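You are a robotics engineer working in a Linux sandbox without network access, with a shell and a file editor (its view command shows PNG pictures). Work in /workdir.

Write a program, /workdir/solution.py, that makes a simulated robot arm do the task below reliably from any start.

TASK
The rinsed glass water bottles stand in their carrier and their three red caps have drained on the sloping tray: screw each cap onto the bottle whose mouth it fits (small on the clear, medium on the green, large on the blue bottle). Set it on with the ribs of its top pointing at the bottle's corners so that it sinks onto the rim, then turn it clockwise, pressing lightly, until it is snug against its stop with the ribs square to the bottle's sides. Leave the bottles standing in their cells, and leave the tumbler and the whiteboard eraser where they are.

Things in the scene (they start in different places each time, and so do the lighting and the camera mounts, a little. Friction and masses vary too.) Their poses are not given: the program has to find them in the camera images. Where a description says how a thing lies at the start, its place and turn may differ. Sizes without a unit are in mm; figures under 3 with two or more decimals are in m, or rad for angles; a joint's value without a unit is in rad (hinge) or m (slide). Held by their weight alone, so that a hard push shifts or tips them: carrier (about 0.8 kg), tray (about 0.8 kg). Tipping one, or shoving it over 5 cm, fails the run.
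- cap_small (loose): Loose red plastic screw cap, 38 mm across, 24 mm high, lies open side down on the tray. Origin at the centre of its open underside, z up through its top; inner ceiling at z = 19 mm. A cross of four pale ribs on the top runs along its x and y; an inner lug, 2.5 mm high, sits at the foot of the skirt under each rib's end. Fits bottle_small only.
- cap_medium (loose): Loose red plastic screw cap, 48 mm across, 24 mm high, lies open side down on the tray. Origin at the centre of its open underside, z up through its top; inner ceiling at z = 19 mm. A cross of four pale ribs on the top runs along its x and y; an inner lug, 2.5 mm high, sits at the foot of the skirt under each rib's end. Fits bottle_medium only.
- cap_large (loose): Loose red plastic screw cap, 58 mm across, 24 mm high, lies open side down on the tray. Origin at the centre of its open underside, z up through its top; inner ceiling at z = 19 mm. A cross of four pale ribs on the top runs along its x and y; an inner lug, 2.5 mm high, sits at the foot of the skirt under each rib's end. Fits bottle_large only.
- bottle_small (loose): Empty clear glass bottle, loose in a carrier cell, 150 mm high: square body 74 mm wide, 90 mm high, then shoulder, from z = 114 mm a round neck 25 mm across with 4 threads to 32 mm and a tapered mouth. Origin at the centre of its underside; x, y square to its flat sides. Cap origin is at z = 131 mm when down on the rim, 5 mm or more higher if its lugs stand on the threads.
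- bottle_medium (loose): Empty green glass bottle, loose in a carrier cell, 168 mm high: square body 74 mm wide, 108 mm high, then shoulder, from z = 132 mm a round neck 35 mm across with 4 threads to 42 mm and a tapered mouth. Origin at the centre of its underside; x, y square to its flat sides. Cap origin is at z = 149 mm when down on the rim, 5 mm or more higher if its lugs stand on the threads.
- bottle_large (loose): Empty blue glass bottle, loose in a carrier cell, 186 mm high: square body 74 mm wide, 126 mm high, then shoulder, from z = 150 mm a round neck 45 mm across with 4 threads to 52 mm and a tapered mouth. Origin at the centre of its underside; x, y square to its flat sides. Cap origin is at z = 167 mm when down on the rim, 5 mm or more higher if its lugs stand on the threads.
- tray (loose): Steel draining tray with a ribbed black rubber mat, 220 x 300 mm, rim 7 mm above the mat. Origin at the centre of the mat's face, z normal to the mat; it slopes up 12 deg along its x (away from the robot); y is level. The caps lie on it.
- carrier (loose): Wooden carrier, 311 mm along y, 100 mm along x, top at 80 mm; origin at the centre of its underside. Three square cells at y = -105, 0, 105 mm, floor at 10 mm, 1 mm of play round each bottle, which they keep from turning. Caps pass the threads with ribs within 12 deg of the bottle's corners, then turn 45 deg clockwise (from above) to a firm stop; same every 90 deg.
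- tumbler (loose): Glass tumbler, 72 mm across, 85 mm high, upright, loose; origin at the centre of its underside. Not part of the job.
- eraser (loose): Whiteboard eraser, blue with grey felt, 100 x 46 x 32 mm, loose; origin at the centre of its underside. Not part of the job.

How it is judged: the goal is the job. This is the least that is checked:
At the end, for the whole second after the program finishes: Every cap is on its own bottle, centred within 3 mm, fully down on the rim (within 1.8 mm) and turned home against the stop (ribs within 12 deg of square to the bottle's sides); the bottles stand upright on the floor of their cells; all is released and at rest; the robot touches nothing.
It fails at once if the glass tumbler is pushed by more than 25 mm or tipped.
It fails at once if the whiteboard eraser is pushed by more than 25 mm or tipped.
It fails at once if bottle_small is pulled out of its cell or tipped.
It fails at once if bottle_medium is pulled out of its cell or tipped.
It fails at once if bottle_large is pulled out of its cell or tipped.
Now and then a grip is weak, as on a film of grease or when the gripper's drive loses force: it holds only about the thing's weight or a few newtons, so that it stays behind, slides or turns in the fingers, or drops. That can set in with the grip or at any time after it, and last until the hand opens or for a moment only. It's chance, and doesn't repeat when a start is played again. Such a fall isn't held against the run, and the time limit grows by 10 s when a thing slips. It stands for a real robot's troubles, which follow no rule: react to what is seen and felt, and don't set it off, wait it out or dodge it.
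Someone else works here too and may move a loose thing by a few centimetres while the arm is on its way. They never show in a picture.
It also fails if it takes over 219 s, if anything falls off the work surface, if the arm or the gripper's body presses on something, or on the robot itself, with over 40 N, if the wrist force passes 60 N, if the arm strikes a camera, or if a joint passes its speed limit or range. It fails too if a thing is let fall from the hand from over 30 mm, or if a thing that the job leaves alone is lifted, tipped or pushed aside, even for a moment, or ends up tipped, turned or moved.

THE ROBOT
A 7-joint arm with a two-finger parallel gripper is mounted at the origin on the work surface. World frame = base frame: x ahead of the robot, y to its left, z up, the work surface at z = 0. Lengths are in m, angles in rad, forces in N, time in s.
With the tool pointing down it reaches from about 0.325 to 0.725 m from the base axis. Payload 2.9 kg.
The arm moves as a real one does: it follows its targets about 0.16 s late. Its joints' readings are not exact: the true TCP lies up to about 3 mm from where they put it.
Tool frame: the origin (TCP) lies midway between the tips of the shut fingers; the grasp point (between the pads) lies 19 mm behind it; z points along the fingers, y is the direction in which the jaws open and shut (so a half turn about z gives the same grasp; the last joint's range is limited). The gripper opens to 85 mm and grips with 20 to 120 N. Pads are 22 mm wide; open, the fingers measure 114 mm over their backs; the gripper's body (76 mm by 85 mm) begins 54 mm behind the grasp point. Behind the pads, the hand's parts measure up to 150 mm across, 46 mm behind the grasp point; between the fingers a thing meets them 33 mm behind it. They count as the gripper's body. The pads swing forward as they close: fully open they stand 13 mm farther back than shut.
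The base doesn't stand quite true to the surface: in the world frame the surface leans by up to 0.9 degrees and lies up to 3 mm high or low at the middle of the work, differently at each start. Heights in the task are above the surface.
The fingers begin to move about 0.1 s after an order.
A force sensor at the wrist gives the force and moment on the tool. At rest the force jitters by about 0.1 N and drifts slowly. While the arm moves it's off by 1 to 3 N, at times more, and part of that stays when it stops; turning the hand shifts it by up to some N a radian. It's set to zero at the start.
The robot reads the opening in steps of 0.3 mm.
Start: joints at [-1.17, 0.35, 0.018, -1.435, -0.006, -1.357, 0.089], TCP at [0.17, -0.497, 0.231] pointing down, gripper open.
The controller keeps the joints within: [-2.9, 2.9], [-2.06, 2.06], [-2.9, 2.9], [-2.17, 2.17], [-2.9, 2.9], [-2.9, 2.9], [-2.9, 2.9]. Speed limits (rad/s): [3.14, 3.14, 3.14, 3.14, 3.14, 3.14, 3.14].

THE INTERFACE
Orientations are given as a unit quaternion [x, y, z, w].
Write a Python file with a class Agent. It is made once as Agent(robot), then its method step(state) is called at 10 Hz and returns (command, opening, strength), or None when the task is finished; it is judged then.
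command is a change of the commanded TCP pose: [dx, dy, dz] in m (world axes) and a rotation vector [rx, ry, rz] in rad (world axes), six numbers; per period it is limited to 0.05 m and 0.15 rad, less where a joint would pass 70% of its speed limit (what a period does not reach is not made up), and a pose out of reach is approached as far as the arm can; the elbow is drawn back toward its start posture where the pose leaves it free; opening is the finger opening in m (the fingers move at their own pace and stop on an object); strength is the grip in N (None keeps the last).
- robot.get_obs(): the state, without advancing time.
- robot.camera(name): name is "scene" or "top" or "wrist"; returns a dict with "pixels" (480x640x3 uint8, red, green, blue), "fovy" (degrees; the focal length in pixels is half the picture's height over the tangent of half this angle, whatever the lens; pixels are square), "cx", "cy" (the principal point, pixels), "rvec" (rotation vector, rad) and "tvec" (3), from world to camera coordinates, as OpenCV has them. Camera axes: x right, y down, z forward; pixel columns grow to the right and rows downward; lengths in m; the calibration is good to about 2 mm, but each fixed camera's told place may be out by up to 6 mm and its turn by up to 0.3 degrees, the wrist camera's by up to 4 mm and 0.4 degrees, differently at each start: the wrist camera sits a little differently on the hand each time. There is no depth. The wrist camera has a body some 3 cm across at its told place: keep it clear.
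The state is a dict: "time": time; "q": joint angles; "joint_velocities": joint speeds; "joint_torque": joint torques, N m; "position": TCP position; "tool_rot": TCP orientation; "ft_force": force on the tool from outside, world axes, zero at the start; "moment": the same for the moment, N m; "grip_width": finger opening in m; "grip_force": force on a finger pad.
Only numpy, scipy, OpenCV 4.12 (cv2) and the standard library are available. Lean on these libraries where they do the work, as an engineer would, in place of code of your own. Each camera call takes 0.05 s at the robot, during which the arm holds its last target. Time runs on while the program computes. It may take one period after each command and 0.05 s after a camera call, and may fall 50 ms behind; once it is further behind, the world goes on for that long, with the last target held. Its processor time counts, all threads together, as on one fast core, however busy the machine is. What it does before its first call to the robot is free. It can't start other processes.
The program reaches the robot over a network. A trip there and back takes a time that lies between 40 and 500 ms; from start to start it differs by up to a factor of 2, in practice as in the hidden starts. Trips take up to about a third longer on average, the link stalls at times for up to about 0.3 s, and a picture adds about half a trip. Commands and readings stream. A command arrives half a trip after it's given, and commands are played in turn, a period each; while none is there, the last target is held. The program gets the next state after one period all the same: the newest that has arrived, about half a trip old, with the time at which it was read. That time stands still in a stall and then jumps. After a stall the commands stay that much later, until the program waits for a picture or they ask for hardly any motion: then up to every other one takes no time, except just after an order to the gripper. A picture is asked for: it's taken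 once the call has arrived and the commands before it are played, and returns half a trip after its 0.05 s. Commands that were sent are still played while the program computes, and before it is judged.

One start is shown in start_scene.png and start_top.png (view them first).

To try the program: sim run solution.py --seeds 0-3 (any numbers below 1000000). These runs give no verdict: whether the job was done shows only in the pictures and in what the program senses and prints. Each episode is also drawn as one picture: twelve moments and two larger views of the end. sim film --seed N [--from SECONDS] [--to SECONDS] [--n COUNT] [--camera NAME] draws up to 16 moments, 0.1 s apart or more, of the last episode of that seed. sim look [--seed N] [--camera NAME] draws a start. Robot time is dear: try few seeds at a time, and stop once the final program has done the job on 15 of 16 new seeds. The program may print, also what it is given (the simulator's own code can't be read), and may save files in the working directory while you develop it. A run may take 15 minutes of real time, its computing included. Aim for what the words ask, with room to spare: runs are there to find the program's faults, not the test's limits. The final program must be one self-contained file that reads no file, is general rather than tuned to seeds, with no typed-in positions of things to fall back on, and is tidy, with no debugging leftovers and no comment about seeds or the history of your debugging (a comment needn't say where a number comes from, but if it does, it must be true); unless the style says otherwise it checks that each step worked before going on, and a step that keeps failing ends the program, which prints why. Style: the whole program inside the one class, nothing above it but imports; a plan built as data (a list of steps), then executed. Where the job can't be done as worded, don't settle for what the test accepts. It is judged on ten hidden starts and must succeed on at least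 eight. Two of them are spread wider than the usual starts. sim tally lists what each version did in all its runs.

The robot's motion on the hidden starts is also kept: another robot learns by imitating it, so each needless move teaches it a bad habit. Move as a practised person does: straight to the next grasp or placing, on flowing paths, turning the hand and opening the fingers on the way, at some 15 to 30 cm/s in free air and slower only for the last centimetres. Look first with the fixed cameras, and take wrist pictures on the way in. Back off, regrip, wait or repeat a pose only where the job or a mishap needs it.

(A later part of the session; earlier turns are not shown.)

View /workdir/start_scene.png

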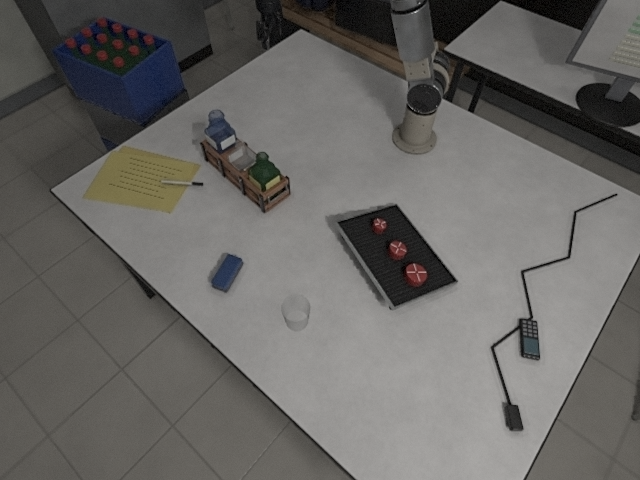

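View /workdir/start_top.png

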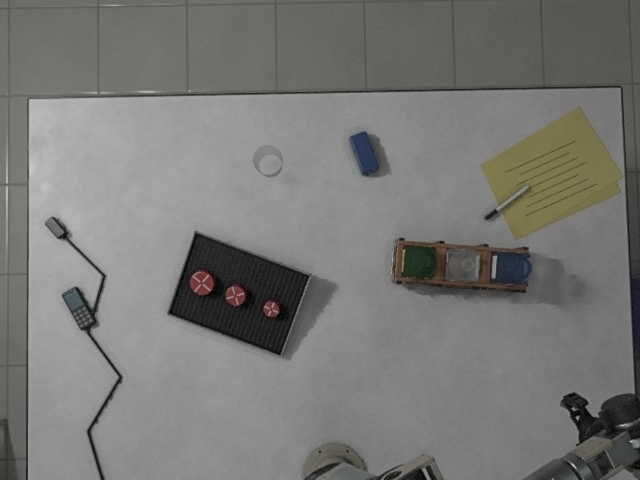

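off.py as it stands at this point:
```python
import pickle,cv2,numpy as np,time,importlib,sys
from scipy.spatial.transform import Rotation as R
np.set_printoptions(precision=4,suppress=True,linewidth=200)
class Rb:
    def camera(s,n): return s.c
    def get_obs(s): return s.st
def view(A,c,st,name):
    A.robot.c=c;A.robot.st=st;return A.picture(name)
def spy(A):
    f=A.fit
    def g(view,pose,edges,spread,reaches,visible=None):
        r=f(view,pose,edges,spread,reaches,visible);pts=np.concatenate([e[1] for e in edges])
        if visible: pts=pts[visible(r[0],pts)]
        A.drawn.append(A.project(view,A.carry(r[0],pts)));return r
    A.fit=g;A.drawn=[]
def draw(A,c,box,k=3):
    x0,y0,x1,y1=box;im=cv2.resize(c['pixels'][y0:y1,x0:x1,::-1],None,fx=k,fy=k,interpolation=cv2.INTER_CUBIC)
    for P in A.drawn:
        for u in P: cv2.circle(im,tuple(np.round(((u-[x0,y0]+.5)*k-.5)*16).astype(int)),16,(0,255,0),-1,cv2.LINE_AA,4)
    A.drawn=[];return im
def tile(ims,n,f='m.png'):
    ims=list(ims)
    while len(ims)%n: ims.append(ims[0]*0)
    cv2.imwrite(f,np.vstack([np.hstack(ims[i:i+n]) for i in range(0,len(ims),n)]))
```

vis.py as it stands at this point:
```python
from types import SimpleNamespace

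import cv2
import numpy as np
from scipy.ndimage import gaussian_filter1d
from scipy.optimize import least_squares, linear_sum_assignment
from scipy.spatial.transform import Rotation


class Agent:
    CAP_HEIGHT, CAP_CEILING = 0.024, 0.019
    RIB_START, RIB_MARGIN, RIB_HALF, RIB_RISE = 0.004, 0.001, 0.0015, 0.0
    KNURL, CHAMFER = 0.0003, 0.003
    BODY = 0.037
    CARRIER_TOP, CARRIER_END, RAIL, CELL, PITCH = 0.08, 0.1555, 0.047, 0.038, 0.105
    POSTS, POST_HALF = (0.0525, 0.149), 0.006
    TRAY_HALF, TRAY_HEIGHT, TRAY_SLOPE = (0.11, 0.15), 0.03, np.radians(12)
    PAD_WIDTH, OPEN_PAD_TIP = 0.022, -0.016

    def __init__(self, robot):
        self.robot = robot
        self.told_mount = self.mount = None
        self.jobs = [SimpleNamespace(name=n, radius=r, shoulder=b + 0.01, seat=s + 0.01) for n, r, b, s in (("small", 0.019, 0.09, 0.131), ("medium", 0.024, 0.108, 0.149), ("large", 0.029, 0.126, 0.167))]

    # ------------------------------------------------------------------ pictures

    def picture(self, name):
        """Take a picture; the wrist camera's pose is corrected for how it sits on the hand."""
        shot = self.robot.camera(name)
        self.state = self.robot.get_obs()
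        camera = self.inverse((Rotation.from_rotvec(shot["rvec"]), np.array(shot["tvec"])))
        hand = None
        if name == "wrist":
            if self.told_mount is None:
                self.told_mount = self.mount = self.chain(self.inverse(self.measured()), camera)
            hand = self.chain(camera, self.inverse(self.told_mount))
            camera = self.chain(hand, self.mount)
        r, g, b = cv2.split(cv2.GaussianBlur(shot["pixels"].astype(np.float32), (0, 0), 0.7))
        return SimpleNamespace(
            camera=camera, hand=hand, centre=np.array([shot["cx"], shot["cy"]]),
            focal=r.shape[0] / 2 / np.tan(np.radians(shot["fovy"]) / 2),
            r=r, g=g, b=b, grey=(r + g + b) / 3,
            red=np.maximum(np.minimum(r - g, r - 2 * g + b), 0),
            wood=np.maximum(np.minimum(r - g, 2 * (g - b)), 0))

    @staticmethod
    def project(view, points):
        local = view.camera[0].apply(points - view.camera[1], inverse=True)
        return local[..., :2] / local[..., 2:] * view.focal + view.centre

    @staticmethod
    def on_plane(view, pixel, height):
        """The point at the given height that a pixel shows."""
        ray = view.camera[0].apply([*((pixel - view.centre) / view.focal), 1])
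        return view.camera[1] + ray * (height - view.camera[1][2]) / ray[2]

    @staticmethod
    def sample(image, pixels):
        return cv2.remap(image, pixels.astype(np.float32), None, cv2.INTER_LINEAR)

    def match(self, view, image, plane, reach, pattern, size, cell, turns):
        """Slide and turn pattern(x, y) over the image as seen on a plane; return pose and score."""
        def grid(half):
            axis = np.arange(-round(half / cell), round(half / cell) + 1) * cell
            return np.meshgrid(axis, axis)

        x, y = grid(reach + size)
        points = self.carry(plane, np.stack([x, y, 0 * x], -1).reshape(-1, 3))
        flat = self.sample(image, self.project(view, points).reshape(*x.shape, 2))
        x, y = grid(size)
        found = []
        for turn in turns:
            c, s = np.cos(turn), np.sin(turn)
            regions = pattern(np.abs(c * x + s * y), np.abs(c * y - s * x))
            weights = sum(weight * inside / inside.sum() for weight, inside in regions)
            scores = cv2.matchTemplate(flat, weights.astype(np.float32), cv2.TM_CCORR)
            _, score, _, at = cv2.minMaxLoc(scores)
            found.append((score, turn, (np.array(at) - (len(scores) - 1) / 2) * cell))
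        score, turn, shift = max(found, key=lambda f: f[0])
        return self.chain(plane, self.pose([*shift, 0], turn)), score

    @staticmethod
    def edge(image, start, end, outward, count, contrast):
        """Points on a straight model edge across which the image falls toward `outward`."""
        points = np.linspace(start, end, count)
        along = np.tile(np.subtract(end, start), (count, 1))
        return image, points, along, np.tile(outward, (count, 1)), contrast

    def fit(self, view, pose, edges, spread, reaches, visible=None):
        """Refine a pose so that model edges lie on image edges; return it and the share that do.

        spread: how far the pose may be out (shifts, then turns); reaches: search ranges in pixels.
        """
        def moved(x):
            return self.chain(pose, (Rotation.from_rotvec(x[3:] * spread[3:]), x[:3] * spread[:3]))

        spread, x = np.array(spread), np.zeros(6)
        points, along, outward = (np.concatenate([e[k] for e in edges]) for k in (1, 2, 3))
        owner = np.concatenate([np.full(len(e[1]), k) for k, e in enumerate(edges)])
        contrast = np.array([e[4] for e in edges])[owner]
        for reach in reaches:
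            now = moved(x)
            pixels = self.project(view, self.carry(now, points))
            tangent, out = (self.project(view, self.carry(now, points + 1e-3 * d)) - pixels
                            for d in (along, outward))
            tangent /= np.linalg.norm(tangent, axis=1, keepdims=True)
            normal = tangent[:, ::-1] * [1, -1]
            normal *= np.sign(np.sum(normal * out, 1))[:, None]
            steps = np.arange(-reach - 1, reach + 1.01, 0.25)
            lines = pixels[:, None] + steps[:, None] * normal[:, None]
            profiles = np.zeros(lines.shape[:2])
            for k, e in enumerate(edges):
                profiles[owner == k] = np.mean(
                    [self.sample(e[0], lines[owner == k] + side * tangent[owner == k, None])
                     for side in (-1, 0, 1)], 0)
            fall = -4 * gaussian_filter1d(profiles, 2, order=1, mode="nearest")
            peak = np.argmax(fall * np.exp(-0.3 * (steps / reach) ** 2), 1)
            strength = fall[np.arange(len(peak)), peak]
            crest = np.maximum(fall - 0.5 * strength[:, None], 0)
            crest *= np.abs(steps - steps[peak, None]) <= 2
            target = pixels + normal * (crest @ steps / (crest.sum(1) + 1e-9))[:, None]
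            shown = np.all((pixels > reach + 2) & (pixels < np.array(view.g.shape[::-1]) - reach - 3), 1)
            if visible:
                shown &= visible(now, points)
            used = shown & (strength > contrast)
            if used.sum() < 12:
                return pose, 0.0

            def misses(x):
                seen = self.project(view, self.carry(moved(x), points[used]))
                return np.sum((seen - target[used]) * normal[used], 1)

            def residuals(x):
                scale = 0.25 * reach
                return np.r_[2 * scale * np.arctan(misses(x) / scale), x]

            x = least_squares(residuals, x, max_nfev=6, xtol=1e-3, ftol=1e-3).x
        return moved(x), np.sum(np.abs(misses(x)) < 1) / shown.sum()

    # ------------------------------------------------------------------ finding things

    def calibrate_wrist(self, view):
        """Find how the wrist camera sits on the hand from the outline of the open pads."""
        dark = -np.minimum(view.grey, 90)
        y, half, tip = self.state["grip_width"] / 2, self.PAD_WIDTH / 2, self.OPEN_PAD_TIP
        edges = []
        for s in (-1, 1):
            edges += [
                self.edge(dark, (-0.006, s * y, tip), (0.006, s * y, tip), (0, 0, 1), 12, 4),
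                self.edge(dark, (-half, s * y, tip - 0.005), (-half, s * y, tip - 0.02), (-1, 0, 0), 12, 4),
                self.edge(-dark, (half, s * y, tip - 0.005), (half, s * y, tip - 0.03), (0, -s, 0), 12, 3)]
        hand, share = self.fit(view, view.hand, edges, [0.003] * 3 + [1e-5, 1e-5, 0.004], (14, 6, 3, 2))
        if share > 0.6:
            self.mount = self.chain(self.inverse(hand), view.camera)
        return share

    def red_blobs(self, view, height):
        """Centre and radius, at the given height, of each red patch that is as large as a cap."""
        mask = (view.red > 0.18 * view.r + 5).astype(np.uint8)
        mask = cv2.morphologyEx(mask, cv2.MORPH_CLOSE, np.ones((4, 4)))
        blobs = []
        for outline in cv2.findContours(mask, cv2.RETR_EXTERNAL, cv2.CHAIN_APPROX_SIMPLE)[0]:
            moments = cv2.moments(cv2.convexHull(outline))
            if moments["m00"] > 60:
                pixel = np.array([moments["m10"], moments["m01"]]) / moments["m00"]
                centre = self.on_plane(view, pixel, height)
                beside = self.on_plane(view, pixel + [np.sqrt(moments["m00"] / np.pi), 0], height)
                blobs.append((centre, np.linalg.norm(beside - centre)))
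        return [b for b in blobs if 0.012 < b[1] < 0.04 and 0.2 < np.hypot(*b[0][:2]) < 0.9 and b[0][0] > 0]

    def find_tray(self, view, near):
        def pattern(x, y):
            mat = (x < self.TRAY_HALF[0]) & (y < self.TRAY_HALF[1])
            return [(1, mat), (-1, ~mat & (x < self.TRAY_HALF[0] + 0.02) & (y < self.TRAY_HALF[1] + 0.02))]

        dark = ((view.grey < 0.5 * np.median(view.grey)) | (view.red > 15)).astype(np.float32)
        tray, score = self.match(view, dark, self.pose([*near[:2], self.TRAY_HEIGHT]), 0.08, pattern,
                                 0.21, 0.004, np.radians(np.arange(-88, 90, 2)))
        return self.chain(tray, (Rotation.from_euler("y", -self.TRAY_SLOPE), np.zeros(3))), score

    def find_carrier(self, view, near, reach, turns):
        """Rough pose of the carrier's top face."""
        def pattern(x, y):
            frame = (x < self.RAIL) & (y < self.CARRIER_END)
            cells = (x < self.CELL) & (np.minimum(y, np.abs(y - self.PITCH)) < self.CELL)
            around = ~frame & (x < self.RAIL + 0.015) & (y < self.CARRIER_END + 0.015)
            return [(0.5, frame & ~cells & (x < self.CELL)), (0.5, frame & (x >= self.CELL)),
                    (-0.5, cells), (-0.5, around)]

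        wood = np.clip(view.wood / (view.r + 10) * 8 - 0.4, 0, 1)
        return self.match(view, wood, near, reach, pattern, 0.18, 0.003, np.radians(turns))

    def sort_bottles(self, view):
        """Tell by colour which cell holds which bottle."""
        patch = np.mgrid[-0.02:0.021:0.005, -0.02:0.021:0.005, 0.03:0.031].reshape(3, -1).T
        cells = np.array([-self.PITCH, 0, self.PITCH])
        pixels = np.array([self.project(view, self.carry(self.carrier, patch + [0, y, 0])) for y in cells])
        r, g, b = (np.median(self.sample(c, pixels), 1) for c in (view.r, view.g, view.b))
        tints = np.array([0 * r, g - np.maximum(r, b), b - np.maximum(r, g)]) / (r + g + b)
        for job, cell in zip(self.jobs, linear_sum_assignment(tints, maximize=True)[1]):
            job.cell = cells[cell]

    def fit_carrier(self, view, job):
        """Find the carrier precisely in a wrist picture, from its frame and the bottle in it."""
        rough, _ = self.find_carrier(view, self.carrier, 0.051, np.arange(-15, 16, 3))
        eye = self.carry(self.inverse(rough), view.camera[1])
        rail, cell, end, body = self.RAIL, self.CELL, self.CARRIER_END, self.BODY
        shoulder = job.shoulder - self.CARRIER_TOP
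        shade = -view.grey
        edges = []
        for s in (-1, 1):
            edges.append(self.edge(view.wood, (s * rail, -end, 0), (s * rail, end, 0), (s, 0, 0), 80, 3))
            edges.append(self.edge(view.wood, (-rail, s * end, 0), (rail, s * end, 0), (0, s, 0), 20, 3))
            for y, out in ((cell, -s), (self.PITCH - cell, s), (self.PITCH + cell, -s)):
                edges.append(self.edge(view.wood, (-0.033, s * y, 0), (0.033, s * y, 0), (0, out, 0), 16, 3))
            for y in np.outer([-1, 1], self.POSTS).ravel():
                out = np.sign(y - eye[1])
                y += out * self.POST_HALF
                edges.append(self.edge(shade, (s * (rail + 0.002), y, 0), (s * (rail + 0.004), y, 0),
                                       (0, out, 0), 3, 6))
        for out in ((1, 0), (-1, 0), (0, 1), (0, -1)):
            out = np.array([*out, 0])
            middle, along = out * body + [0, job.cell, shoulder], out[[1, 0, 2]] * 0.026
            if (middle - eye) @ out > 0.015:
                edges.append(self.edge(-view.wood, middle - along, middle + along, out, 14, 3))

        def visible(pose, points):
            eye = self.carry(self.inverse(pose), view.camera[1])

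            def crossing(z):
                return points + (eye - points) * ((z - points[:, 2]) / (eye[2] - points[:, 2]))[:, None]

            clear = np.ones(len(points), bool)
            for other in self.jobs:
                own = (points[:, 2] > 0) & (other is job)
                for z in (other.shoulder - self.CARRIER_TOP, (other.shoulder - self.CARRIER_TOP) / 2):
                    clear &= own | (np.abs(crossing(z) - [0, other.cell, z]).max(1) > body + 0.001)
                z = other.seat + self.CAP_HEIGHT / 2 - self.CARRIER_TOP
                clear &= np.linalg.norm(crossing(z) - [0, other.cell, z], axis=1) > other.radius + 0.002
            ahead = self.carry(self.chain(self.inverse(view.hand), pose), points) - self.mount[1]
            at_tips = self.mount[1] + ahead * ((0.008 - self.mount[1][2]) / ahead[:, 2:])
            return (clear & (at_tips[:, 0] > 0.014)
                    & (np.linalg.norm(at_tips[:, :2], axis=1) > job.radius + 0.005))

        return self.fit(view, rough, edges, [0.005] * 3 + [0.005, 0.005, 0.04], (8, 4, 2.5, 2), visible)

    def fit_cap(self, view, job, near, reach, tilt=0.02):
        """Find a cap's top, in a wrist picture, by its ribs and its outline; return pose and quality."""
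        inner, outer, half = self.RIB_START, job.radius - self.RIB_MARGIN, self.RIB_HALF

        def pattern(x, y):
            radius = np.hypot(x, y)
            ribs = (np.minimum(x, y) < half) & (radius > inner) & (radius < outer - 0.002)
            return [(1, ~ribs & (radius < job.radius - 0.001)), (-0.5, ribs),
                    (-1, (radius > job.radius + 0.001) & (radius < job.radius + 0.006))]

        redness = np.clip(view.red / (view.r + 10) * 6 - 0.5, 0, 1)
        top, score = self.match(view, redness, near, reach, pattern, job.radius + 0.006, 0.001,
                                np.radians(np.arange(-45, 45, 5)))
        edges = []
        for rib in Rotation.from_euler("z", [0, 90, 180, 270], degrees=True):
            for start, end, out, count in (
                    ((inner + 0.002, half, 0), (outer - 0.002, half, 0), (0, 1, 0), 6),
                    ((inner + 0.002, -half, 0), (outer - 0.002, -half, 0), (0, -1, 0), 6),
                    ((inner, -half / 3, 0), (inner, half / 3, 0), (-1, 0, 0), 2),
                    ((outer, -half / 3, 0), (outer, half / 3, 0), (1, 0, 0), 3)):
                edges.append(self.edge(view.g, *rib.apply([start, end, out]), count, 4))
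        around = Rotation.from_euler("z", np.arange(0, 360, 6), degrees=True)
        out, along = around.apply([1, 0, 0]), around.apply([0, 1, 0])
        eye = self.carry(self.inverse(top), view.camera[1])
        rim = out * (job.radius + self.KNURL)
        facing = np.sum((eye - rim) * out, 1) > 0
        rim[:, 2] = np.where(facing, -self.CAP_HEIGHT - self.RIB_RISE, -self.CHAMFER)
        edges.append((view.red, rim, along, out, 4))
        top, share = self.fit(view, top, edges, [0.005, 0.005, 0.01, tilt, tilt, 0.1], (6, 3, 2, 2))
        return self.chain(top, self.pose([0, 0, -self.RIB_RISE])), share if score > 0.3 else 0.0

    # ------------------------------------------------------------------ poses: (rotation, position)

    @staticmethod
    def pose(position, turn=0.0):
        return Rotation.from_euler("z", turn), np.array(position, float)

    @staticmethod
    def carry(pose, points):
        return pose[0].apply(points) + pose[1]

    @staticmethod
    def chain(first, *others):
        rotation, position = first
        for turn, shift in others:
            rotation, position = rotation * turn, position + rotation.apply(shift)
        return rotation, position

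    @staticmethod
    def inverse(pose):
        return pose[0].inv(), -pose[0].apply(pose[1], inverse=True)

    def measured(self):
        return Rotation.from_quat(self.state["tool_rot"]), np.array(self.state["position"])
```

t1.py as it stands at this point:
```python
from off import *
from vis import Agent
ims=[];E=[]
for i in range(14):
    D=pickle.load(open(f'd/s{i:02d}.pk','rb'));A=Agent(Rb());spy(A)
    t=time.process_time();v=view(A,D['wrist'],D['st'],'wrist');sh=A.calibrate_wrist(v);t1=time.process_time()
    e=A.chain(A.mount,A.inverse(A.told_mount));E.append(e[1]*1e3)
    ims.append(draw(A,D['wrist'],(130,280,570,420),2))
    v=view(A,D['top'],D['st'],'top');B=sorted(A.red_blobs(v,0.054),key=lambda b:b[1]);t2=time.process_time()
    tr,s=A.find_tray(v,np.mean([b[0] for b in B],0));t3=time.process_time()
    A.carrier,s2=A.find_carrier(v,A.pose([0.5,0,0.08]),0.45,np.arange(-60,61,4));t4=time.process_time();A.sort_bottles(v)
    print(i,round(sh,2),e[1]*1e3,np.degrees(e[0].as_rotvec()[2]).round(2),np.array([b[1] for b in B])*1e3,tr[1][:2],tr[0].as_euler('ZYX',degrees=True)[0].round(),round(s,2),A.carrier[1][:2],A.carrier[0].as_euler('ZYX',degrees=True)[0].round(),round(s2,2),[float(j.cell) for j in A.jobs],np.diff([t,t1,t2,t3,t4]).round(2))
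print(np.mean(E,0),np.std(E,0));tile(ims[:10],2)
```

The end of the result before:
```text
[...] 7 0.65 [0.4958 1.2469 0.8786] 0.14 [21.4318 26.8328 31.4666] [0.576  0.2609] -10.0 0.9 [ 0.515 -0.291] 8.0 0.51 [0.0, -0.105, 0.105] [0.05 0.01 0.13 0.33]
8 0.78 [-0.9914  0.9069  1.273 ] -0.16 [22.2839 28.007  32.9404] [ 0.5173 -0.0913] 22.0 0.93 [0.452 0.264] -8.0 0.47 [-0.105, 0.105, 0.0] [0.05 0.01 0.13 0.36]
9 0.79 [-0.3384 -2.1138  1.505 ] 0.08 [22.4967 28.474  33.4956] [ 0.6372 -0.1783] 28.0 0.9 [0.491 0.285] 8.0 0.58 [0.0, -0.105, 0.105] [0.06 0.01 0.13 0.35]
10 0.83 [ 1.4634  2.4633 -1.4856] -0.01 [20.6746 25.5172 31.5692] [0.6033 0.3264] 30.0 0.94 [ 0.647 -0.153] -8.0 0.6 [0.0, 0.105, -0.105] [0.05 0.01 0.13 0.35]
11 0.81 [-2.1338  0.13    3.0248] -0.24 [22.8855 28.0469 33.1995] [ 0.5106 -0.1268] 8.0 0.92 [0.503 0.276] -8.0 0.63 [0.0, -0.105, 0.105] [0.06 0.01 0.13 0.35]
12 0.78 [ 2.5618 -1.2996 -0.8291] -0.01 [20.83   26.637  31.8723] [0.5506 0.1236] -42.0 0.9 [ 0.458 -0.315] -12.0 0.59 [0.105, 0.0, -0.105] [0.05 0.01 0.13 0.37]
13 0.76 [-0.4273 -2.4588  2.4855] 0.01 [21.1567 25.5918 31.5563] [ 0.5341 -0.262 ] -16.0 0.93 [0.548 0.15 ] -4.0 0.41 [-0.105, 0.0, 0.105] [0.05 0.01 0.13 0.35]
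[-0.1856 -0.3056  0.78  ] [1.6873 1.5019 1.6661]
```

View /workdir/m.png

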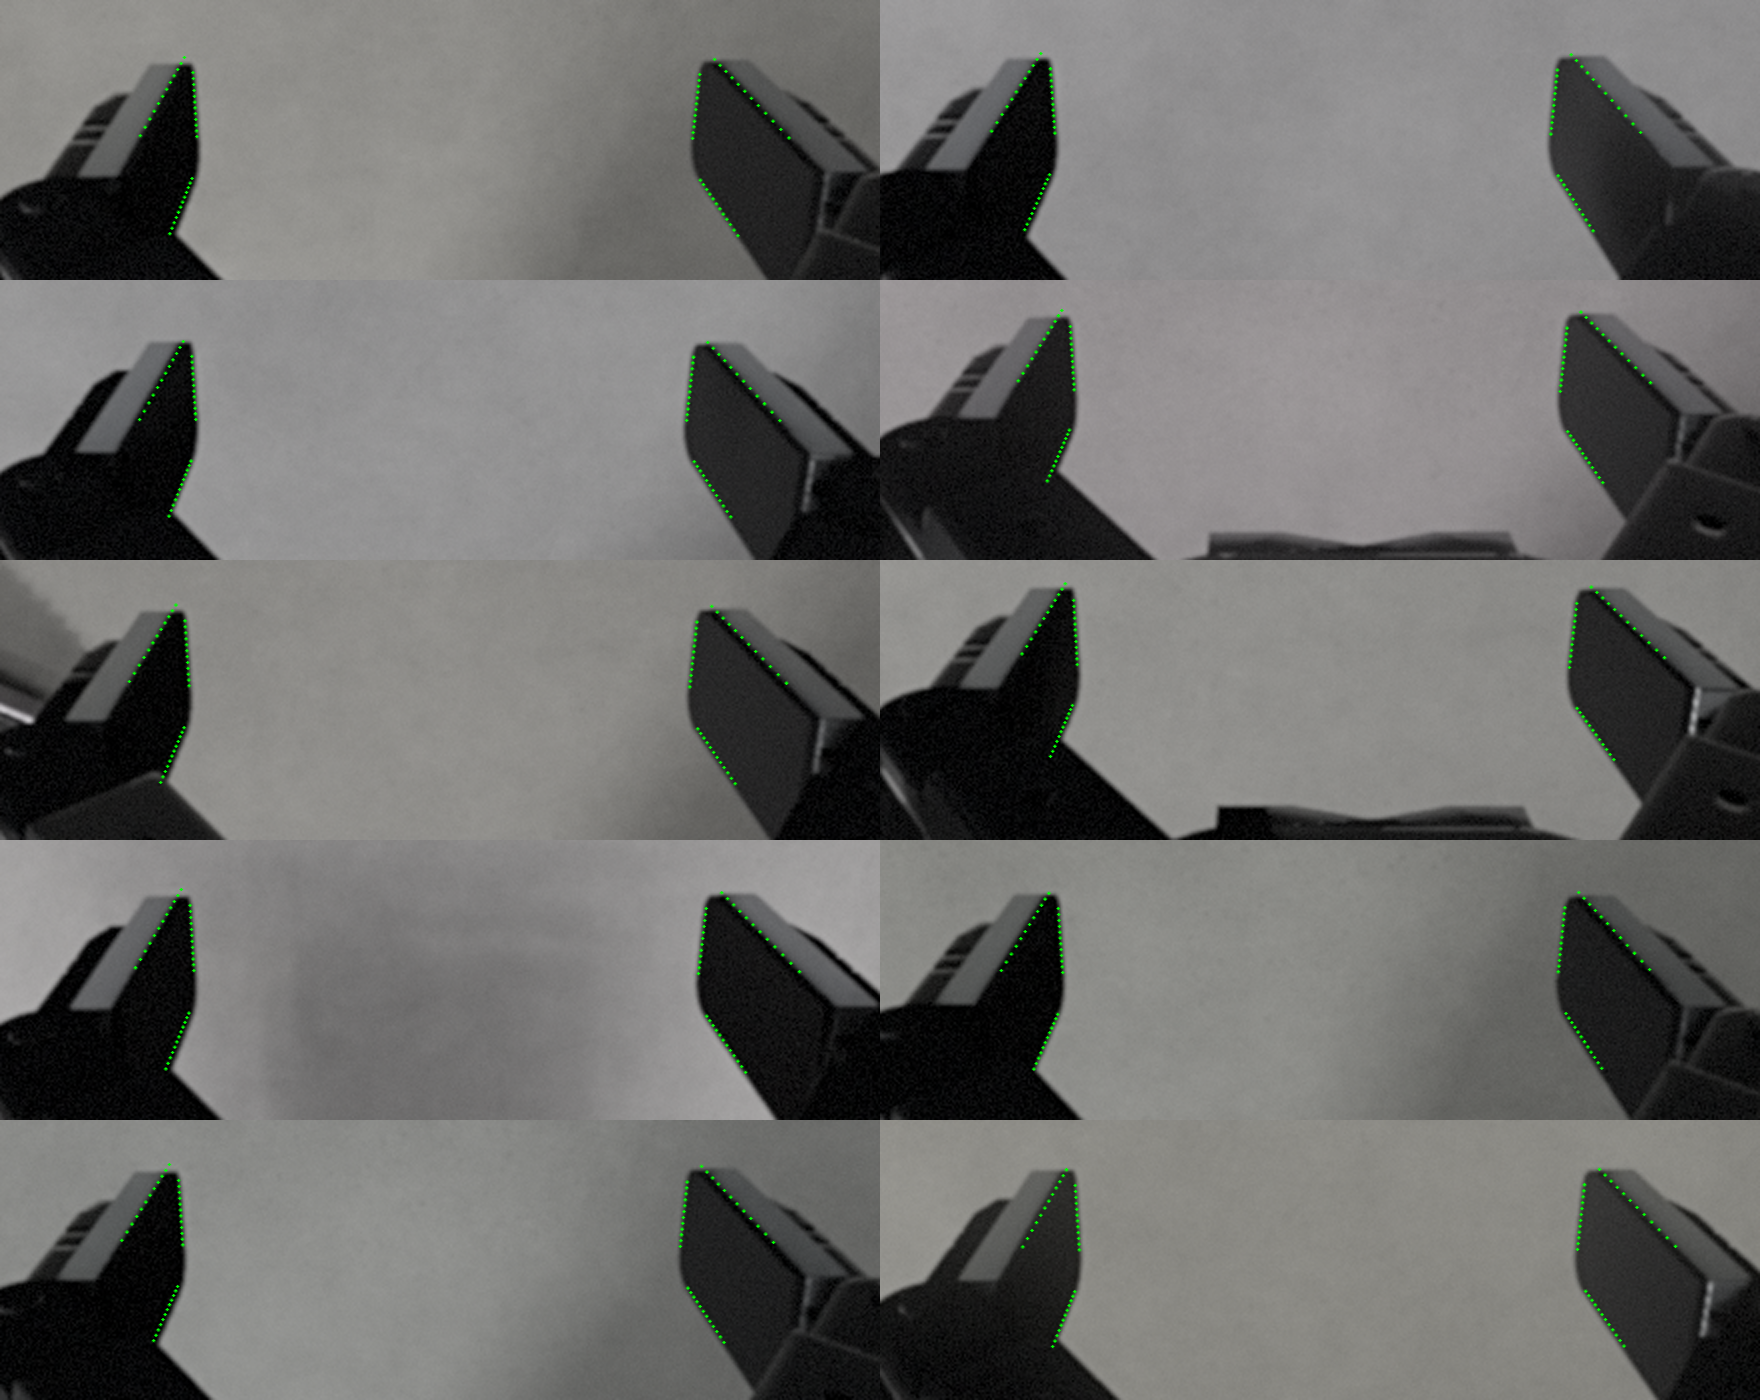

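```bash
cd /workdir; python3 - <<'E'
s=open('vision.part').read()
s=s.replace('y, half, tip = self.state["grip_width"] / 2,','y, half, tip = self.FULLY_OPEN / 2,')
s=s.replace('dark = -np.minimum(view.grey, 90)','dark = -view.grey')
s=s.replace('''self.edge(dark, (-half, s * y, tip - 0.005), (-half, s * y, tip - 0.02), (-1, 0, 0), 12, 4),
                self.edge(-dark, (half, s * y, tip - 0.005), (half, s * y, tip - 0.03), (0, -s, 0), 12, 3)]''','''self.edge(dark, (-half, s * y, tip - 0.005), (-half, s * y, tip - 0.016), (-1, 0, 0), 10, 4),
                self.edge(view.grey, (half, s * (y + self.PAD_LINING), tip - 0.009),
                          (half, s * (y + self.PAD_LINING), tip - 0.03), (0, -s, 0), 12, 3)]''')
open('vision.part','w').write(s)
s=open('head.part').read()
s=s.replace('PAD_WIDTH, OPEN_PAD_TIP = 0.022, -0.016','FULLY_OPEN, PAD_WIDTH, PAD_LINING, OPEN_PAD_TIP = 0.085, 0.022, 0.0005, -0.016')
open('head.part','w').write(s)
E
cat head.part vision.part > vis.py
cat > t2.py <<'E'
from off import *
from vis import Agent
Ds=[pickle.load(open(f'd/s{i:02d}.pk','rb')) for i in range(14)]
for w,l,tip in [(0.022,l,t) for l in(0,.0005,.001,.0015) for t in (-.014,-.016,-.018)]:
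    Agent.PAD_WIDTH,Agent.PAD_LINING,Agent.OPEN_PAD_TIP=w,l,tip;E=[];S=[]
    for D in Ds:
        A=Agent(Rb());v=view(A,D['wrist'],D['st'],'wrist');S.append(A.calibrate_wrist(v));e=A.chain(A.mount,A.inverse(A.told_mount));E.append(np.r_[e[1]*1e3,np.degrees(e[0].as_rotvec()[2])])
    print(w,l,tip,np.mean(S).round(2),np.min(S).round(2),np.mean(E,0),np.std(E,0),np.linalg.norm(np.array(E)[:,:3],axis=1).max())
E
python3 t2.py
cat > t3.py <<'E'
from off import *
from vis import Agent
D=pickle.load(open('d/s02.pk','rb'));log,pics=pickle.load(open('d/p1.pk','rb'))
A=Agent(Rb());v=view(A,D['wrist'],D['st'],'wrist');A.calibrate_wrist(v)
v=view(A,D['top'],D['st'],'top');B=sorted(A.red_blobs(v,0.054),key=lambda b:b[1])
tr,s=A.find_tray(v,np.mean([b[0] for b in B],0))
A.carrier,s2=A.find_carrier(v,A.pose([0.5,0,0.08]),0.45,np.arange(-60,61,4));A.sort_bottles(v);spy(A)
ims=[]
for i,js in((1,(0,1,2)),(2,(0,1,2)),(3,(0,1)),(4,(0,))):
    v=view(A,pics[i],pics[i]['st'],'wrist')
    for j in js:
        t=time.process_time();p,q=A.fit_cap(v,A.jobs[j],(tr[0],B[j][0]),0.06);print(i,j,p[1],p[0].as_euler('zyx',degrees=True),round(q,2),round(time.process_time()-t,3))
    im=draw(A,pics[i],(240,180,440,440),3)
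    if i>1: ims.append(im)
for i,j in((5,2),(6,0),(7,1)):
    v=view(A,pics[i],pics[i]['st'],'wrist');t=time.process_time();p,q=A.fit_carrier(v,A.jobs[j]);print(i,j,p[1],p[0].as_euler('zyx',degrees=True),round(q,2),round(time.process_time()-t,3))
    ims.append(draw(A,pics[i],(240,20,440,280),3))
tile(ims,3)
E
python3 t3.py
```

View /workdir/m.png

```text
0.022 0 -0.014 0.8 0.71 [-0.7993 -0.2398  2.9595 -0.3892] [1.5783 1.473  1.6978 0.2905] 5.702787660609303
0.022 0 -0.016 0.8 0.71 [-0.7995 -0.2391  0.9643 -0.3881] [1.5778 1.4725 1.698  0.29  ] 4.3245324582829525
0.022 0 -0.018 0.8 0.71 [-0.799  -0.2385 -1.0318 -0.3864] [1.5787 1.4722 1.6979 0.2888] 5.137258306724017
0.022 0.0005 -0.014 0.93 0.82 [-0.0511 -0.2821  2.9    -0.0887] [1.6419 1.4957 1.6986 0.21  ] 5.584971186664259
0.022 0.0005 -0.016 0.92 0.82 [-0.0507 -0.2818  0.9028 -0.0878] [1.6418 1.4957 1.6979 0.2102] 3.7087771476513014
0.022 0.0005 -0.018 0.93 0.82 [-0.0508 -0.2815 -1.0944 -0.0873] [1.6411 1.4957 1.6977 0.21  ] 4.854920583671092
0.022 0.001 -0.014 1.0 0.99 [ 0.4296 -0.2903  2.8907  0.0802] [1.5865 1.4929 1.6978 0.2234] 5.553530051037398
0.022 0.001 -0.016 1.0 0.99 [ 0.4297 -0.2902  0.8937  0.0803] [1.5862 1.4929 1.6972 0.2232] 3.6474787226884104
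0.022 0.001 -0.018 1.0 0.99 [ 0.4297 -0.2899 -1.1031  0.081 ] [1.5862 1.493  1.6975 0.2229] 4.790159999105335
0.022 0.0015 -0.014 0.8 0.68 [ 1.0566 -0.304   2.8849  0.1597] [1.5902 1.4973 1.6966 0.2669] 5.594563076605993
0.022 0.0015 -0.016 0.8 0.68 [ 1.0565 -0.3036  0.8879  0.1598] [1.5901 1.4973 1.6965 0.267 ] 4.06656081592738
0.022 0.0015 -0.018 0.8 0.68 [ 1.0567 -0.3036 -1.1093  0.1603] [1.5901 1.4972 1.6964 0.267 ] 5.137089480251522
1 0 [0.5454 0.2415 0.053 ] [-15.4616 -10.9786   4.7042] 0.91 0.068
1 1 [0.5257 0.3237 0.0571] [ 53.2476 -10.7395   4.8061] 0.0 0.035
1 2 [0.5054 0.4093 0.0594] [ 48.1986 -10.9213   4.9444] 0.0 0.039
2 0 [0.5454 0.2416 0.0522] [-15.2807 -10.6157   4.8264] 0.0 0.047
2 1 [0.5257 0.3238 0.057 ] [ 53.3263 -10.914    4.9655] 0.0 0.042
2 2 [0.5053 0.4089 0.0597] [ 48.0253 -11.4135   4.7145] 0.0 0.044
3 0 [0.5458 0.2404 0.0541] [-15.8425 -11.4985   3.6613] 0.97 0.037
3 1 [0.5263 0.322  0.0591] [ 53.0761 -11.4392   4.0201] 0.95 0.044
4 0 [0.5459 0.2399 0.0555] [-15.9469 -11.4497   3.3463] 0.92 0.037
5 2 [ 0.4905 -0.1047  0.0811] [-9.9863 -0.7998 -0.0454] 0.86 0.056
6 0 [ 0.4919 -0.1055  0.0811] [-9.8869 -0.0999  0.2448] 0.71 0.056
7 1 [ 0.4937 -0.1053  0.0811] [-10.1988  -0.8827  -0.1225] 0.79 0.055
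```

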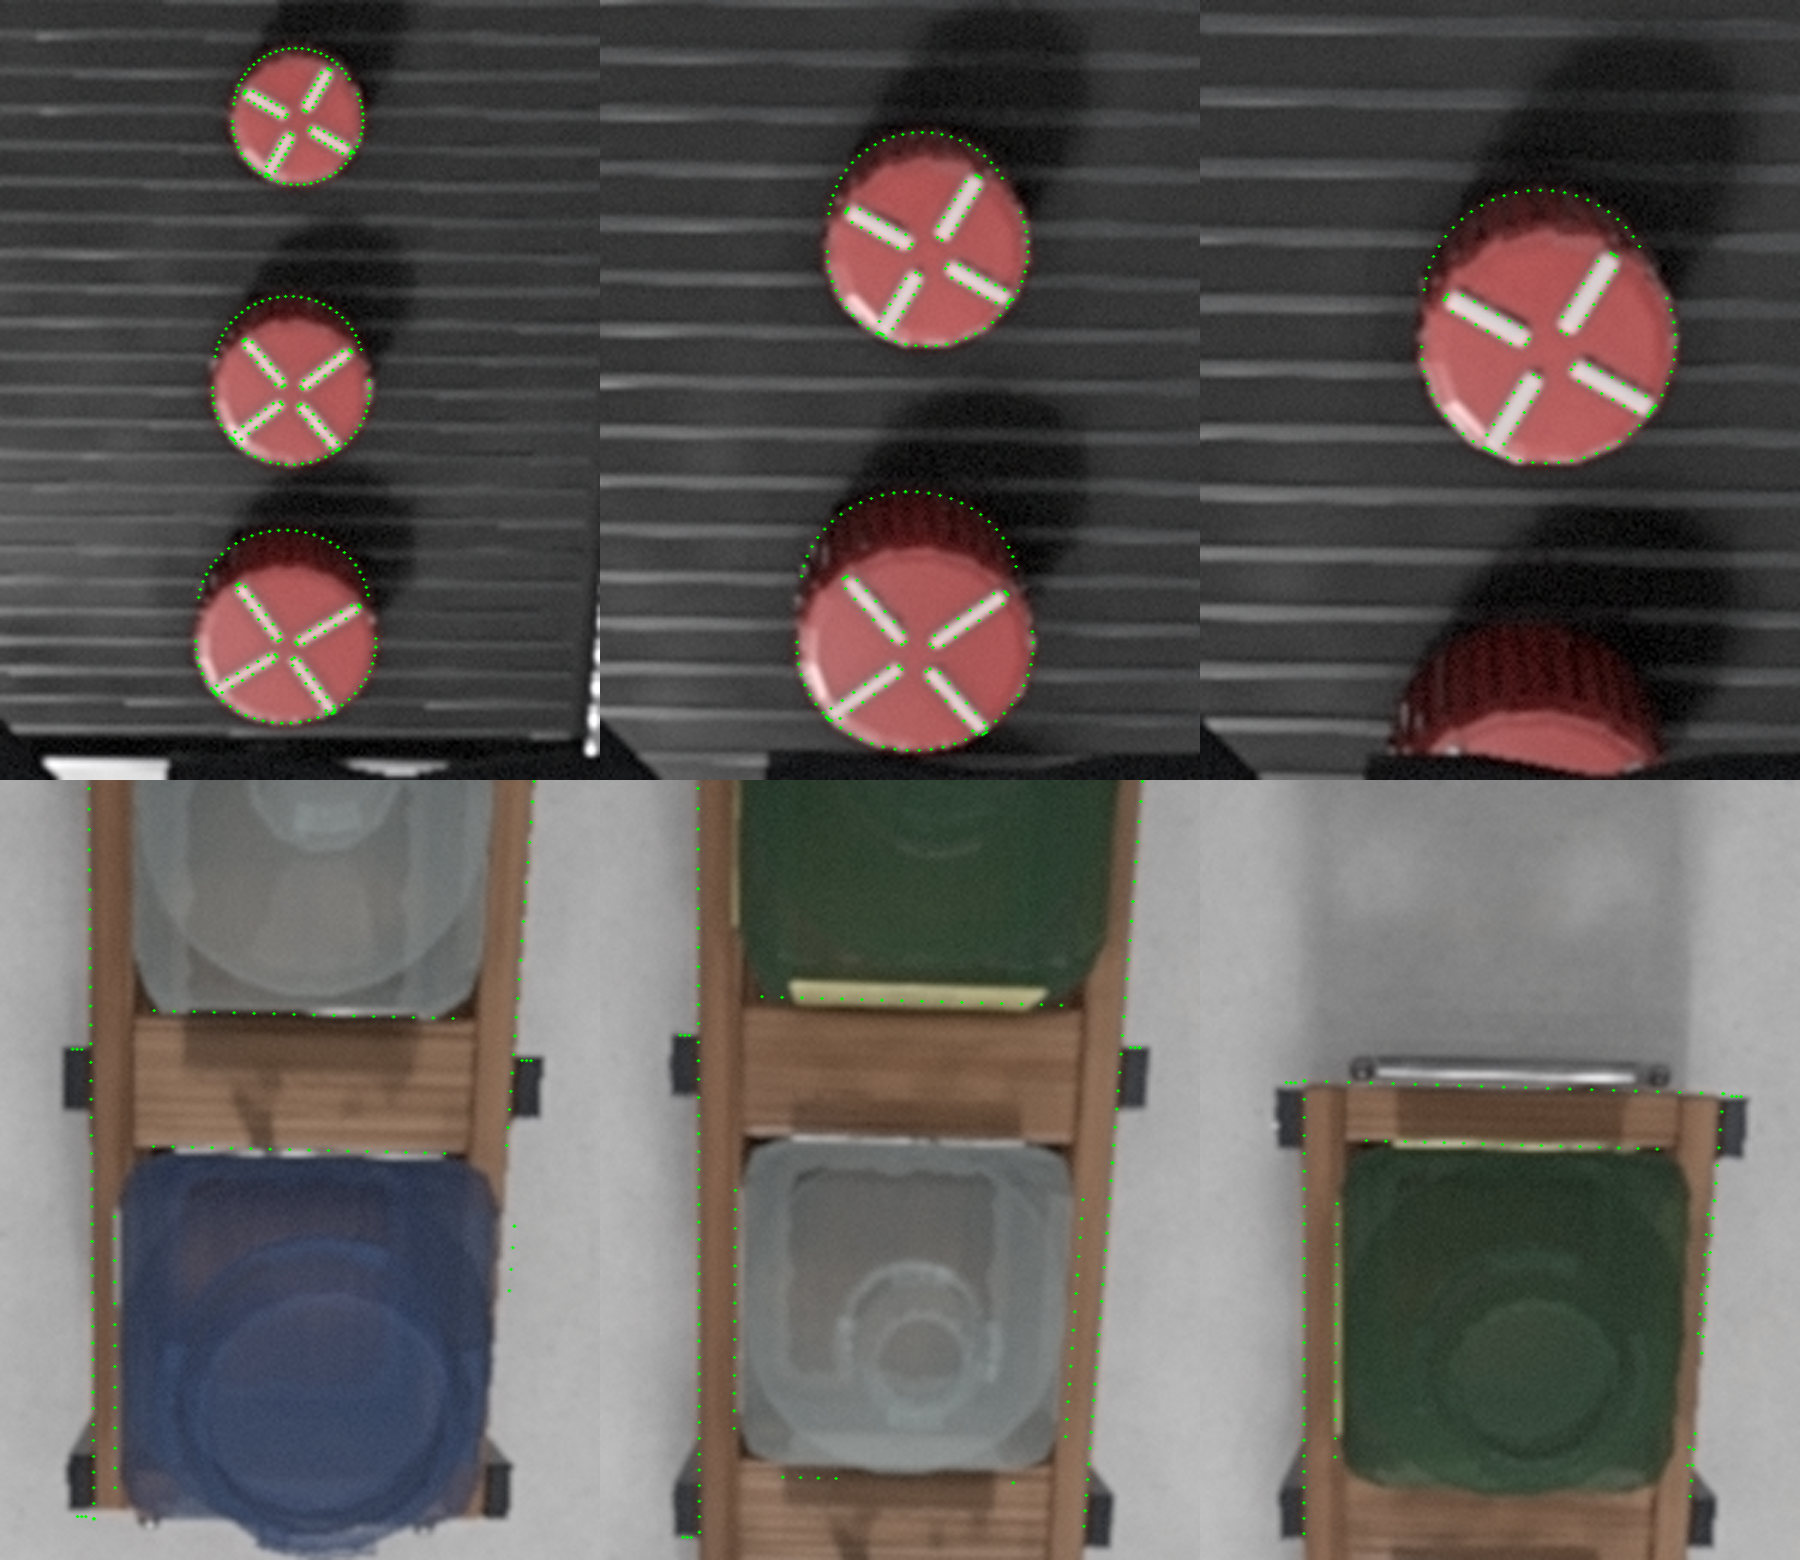

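```bash
cd /workdir; sed -i 's/0.085, 0.022, 0.0005, -0.016/0.085, 0.022, 0.001, -0.017/; s/score > 0.3 else/score > 0.1 else/' head.part vision.part
cat > head.part <<'E'
from types import SimpleNamespace

import cv2
import numpy as np
from scipy.integrate import cumulative_trapezoid
from scipy.ndimage import gaussian_filter1d
from scipy.optimize import least_squares, linear_sum_assignment
from scipy.spatial.transform import Rotation


class Agent:
    CAP_HEIGHT, CAP_CEILING = 0.024, 0.019
    RIB_START, RIB_MARGIN, RIB_HALF, RIB_RISE = 0.004, 0.001, 0.0015, 0.0
    KNURL, CHAMFER = 0.0003, 0.003
    BODY = 0.037
    CARRIER_TOP, CARRIER_END, RAIL, CELL, PITCH = 0.08, 0.1555, 0.047, 0.038, 0.105
    POSTS, POST_HALF = (0.0525, 0.149), 0.006
    TRAY_HALF, TRAY_HEIGHT, TRAY_SLOPE = (0.11, 0.15), 0.03, np.radians(12)
    FULLY_OPEN, PAD_WIDTH, PAD_LINING, OPEN_PAD_TIP = 0.085, 0.022, 0.001, -0.017
    DOWN = Rotation.from_euler("x", np.pi)
    PERIOD, SPEED, ACCELERATION, TURN_RATE = 0.1, 0.27, 0.5, 1.2
    CLEAR_HEIGHT = 0.225
    GRIP = 25
    WRIST_RANGE = 2.5

    def __init__(self, robot):
        self.robot = robot
        self.told_mount = self.mount = None
        self.jobs = [SimpleNamespace(name=n, radius=r, shoulder=b + 0.01, seat=s + 0.01) for n, r, b, s in (("small", 0.019, 0.09, 0.131), ("medium", 0.024, 0.108, 0.149), ("large", 0.029, 0.126, 0.167))]
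        self.opening = self.FULLY_OPEN
        self.plan = [(self.survey, None)] + [(s, j) for j in self.jobs for s in (self.approach, self.grasp, self.bring, self.seat, self.turn, self.release)]
        self.commands = self.execute()

    def step(self, state):
        self.state = state
        command = next(self.commands, None)
        return None if command is None else (command, self.opening, self.GRIP)

    def execute(self):
        self.target = self.measured()
        for action, job in self.plan:
            self.phase = action.__name__
            r = yield from action(job)
            if r:
                print(r)
                return
        yield from self.travel([self.target[1] + [0, 0, 0.05]], self.target[0])

E
cat > motion.part <<'E'
    def survey(self, _):
        print('cal', self.calibrate_wrist(self.picture("wrist")))
        view = self.picture("top")
        blobs = sorted(self.red_blobs(view, self.TRAY_HEIGHT + self.CAP_HEIGHT), key=lambda b: b[1])
        self.tray, _ = self.find_tray(view, np.mean([b[0] for b in blobs], 0))
        self.carrier, _ = self.find_carrier(view, self.pose([0.5, 0, self.CARRIER_TOP]), 0.45, np.arange(-60, 61, 4))
        self.sort_bottles(view)
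        for job, blob in zip(self.jobs, blobs):
            local = self.carry(self.inverse(self.tray), blob[0])
            job.top = (self.tray[0], self.carry(self.tray, [*local[:2], self.CAP_HEIGHT]))
        yield np.zeros(6)

    def bottle(self, job):
        return self.chain(self.carrier, self.pose([0, job.cell, job.seat + self.CAP_HEIGHT - self.CARRIER_TOP]))

    def heading(self, rotation):
        return (rotation * self.DOWN).as_euler("zyx")[0]

    def approach(self, job):
        normal = job.top[0].apply([0, 0, 1])
        tilt = Rotation.align_vectors([normal], [[0, 0, 1]])[0]
        way = self.bottle(job)[1] - job.top[1]
        way = np.arctan2(way[1], way[0])
        azimuth = np.arctan2(job.top[1][1], job.top[1][0])
        yaws = np.arange(-self.WRIST_RANGE, self.WRIST_RANGE, 0.05) + azimuth
        ty = self.tray[0].as_euler("zyx")[0]
        cost = abs(yaws - way) + 0.3 * abs(yaws - self.heading(self.target[0])) + 10 * (abs(np.cos(yaws - ty)) > 0.5)
        rotation = tilt * Rotation.from_euler("z", yaws[cost.argmin()]) * self.DOWN
        leave = self.target[1] + [0, 0, 0.04]
        yield from self.travel([leave] * (job is not self.jobs[0]) + [job.top[1] + normal * 0.03], rotation, lambda: None, job.radius * 2 + 0.022)
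        view = self.picture("wrist")
        top, q = self.fit_cap(view, job, job.top, 0.06)
        print('cap', job.name, q, (top[1] - job.top[1]) * 1e3)
        job.top = top
        print('bias', (self.target[1] - self.robot.get_obs()['position']) * 1e3)
        if job is self.jobs[0]:
            self.state = self.robot.get_obs(); self.target = self.measured()
        if q < 0.6:
            return 'no cap'

    def grasp(self, job):
        normal = job.top[0].apply([0, 0, 1])
        goal = job.top[1] - normal * 0.021
        yield from self.travel([job.top[1] + normal * 0.012, goal], self.target[0], speed=0.12, over=False)
        self.opening = 0
        for _ in range(5):
            yield np.zeros(6)
        self.held = self.chain(self.inverse(self.target), job.top)

    def seated_hand(self, job, k):
        return self.chain(self.bottle(job), self.pose([0, 0, 0], k), self.inverse(self.held))

    def bring(self, job):
        way = self.bottle(job)[1] - job.top[1]
        way = np.arctan2(way[1], way[0])
        azimuth = np.arctan2(*self.bottle(job)[1][1::-1])
        options = []
        for k in np.radians([45, 135, 225, 315]):
            yaw = self.heading(self.seated_hand(job, k)[0])
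            options.append((abs(yaw - way) + 0.5 * abs(yaw - self.heading(self.target[0])) + 10 * (abs(yaw - azimuth) > self.WRIST_RANGE) + 10 * (abs(yaw - azimuth - np.pi / 4) > self.WRIST_RANGE), k))
        self.k = min(options)[1]
        rotation, position = self.seated_hand(job, self.k)
        position = position - rotation.apply([0.055, 0, 0])
        position[2] = self.CLEAR_HEIGHT
        yield from self.travel([self.target[1] + job.top[0].apply([0, 0, 0.03]), position], rotation)
        view = self.picture("wrist")
        expected = self.chain(view.hand, self.held)
        top, q = self.fit_cap(view, job, expected, 0.012)
        top = self.chain(top, self.pose([0, 0, 0], -np.pi / 2 * np.round((expected[0].inv() * top[0]).as_euler('zyx')[0] / (np.pi / 2))))
        held = self.chain(self.inverse(view.hand), top)
        print('held', q, held[1] * 1e3, self.held[1] * 1e3, np.degrees((self.held[0].inv() * held[0]).as_rotvec()), (held[0] * self.DOWN).as_euler('zyx', degrees=True), self.state['grip_width'])
        self.held = held
        self.carrier, q2 = self.fit_carrier(view, job)
        print('carrier', q2, self.carrier[1], self.carrier[0].as_euler('zyx', degrees=True))
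        print('bias', (self.target[1] - self.robot.get_obs()['position']) * 1e3)
        if q < 0.6 or q2 < 0.5:
            return 'bad'

    def seat(self, job):
        rotation, position = self.seated_hand(job, self.k)
        self.seat_pos = position
        f0 = self.state['ft_force'].copy()
        up = np.array([0, 0, 1.])
        over = position + up * max(0.03, self.target[1][2] - position[2] - 0.01)
        yield from self.travel([over, position + up * 0.026], rotation, speed=0.12, over=False)
        while self.state['ft_force'][2] - f0[2] < 3 and self.target[1][2] > position[2] - 0.008:
            v = 0.0012 if self.target[1][2] > position[2] + 0.007 else 0.0004
            yield self.go((rotation, self.target[1] - up * v))
        for _ in range(8):
            yield np.zeros(6)
        self.f0 = f0

    def turn(self, job):
        start = self.target
        centre = self.carry(start, self.held[1])
        m0 = self.state['moment'][2]
        a = 0
        while a < np.radians(55) and (self.state['moment'][2] - m0 < 0.25):
            a += 0.05 if a < np.radians(36) else 0.008
            r = Rotation.from_euler('z', -a)
            yield self.go((r * start[0], centre + r.apply(start[1] - centre)))
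        for _ in range(6):
            yield np.zeros(6)

    def release(self, job):
        self.opening = 2 * job.radius + 0.016
        for _ in range(3):
            yield np.zeros(6)
        view = self.picture("wrist")
        top, q = self.fit_cap(view, job, self.bottle(job), 0.012)
        rel = self.chain(self.inverse(self.bottle(job)), top)
        print('final', q, rel[1] * 1e3, rel[0].as_euler('zyx', degrees=True))

    def go(self, pose):
        command = np.r_[pose[1] - self.target[1], (pose[0] * self.target[0].inv()).as_rotvec()]
        self.target = pose
        return command

    def travel(self, waypoints, rotation, watch=None, opening=None, speed=SPEED, over=True):
        corners = np.array([self.target[1], *waypoints])

        def resample(points, count):
            s = np.r_[0, np.cumsum(np.linalg.norm(np.diff(points, axis=0), axis=1))]
            return np.stack([np.interp(np.linspace(0, s[-1], count), s, c) for c in points.T], 1), s[-1]

        path, length = resample(corners, 200)
        if over:
            local = self.carry(self.inverse(self.carrier), path)
            gap = np.hypot(local[:, 0], np.maximum(abs(local[:, 1]) - self.PITCH, 0))
            floor = self.CLEAR_HEIGHT + 0.005 - 1.2 * np.maximum(gap - 0.11, 0)
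            ends = np.minimum(np.linalg.norm(path[:, :2] - path[0, :2], axis=1), np.linalg.norm(path[:, :2] - path[-1, :2], axis=1))
            path[:, 2] = np.where(ends > 0.008, np.maximum(path[:, 2], floor), path[:, 2])
            path[:, :2] *= np.maximum(1, 0.34 / np.linalg.norm(path[:, :2], axis=1))[:, None]
            path, length = resample(path, 200)
        padded = np.pad(path, ((199, 199), (0, 0)), mode="reflect", reflect_type="odd")
        sigma = min(0.015, length / 12) / length * 199
        path, length = resample(gaussian_filter1d(padded, sigma, axis=0)[199:-199], 200)
        angles = np.array([(r * self.DOWN).as_euler("zyx") for r in (self.target[0], rotation)])
        s = np.linspace(0, length, 200)
        v = np.minimum(speed, np.sqrt(2 * self.ACCELERATION * np.minimum(s, length - s)))
        t = np.r_[0, np.cumsum(2 * np.diff(s) / (v[1:] + v[:-1]))]
        steps = int(np.ceil(max(t[-1], 1.5 * abs(angles[1] - angles[0]).max() / self.TURN_RATE) / self.PERIOD))
        for u in np.arange(1, steps + 1) / steps:
            position = np.array([np.interp(u * t[-1], t, c) for c in path.T])
            turned = angles[0] + (angles[1] - angles[0]) * u * u * (3 - 2 * u)
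            if opening and u > 0.4:
                self.opening = opening
            yield self.go((Rotation.from_euler("zyx", turned) * self.DOWN, position))

E
cat > dev.part <<'E'


import pickle, os, time
np.set_printoptions(precision=2, suppress=True, linewidth=200)
class Rec:
    def __init__(s, r, a): s.r, s.a = r, a
    def get_obs(s): return s.r.get_obs()
    def camera(s, n):
        c = s.r.camera(n); d = dict(c); d.update(name=n, st=s.r.get_obs(), phase=getattr(s.a, 'phase', '')); s.a.pics.append(d); return c
Base = Agent
class Agent(Base):
    def __init__(s, r):
        s.pics = []; s.log = []; Base.__init__(s, Rec(r, s))
    def step(s, st):
        try: o = Base.step(s, st)
        except Exception:
            import traceback; print(traceback.format_exc()); o = None
        s.log.append((dict(st), s.target[1].copy(), s.target[0].as_quat(), s.opening, s.phase, getattr(s, 'seat_pos', np.zeros(3))))
        if o is None:
            name = 'r%d' % (time.time() * 100 % 1e7); pickle.dump((s.log, s.pics), open(f'd/{name}.pk', 'wb')); print('saved', name)
        return o
E
cat head.part motion.part vision.part dev.part > dev.py; sim run dev.py --seeds 2
```

```text
seed 2: ran (11.19 s, 0.17 s of it while the program computed)
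  peaks (forces smoothed over 0.04 s; joint_speed as a share of its limit): {'wrist_N': 4.63, 'joint_speed': 0.35}
  printed:
    cal 1.0
    cap small 0.9609375 [-5.83  4.25  4.02]
    bias [ 4.99  2.9  -3.84]
    held 0.0 [ 7.88 -7.42 -9.62] [  0.09  -0.13 -21.  ] [ -0.29  -0.01 -14.62] [-69.54   0.05  -0.4 ] 0.0
    carrier 0.7391304347826086 [ 0.49 -0.11  0.08] [-10.06   0.49  -0.71]
    bias [-3.08 -3.2  -0.86]
    bad
    saved r1792664
seed 2 drawn, picture: /workdir/pics/film_16_2.png
1 run
```

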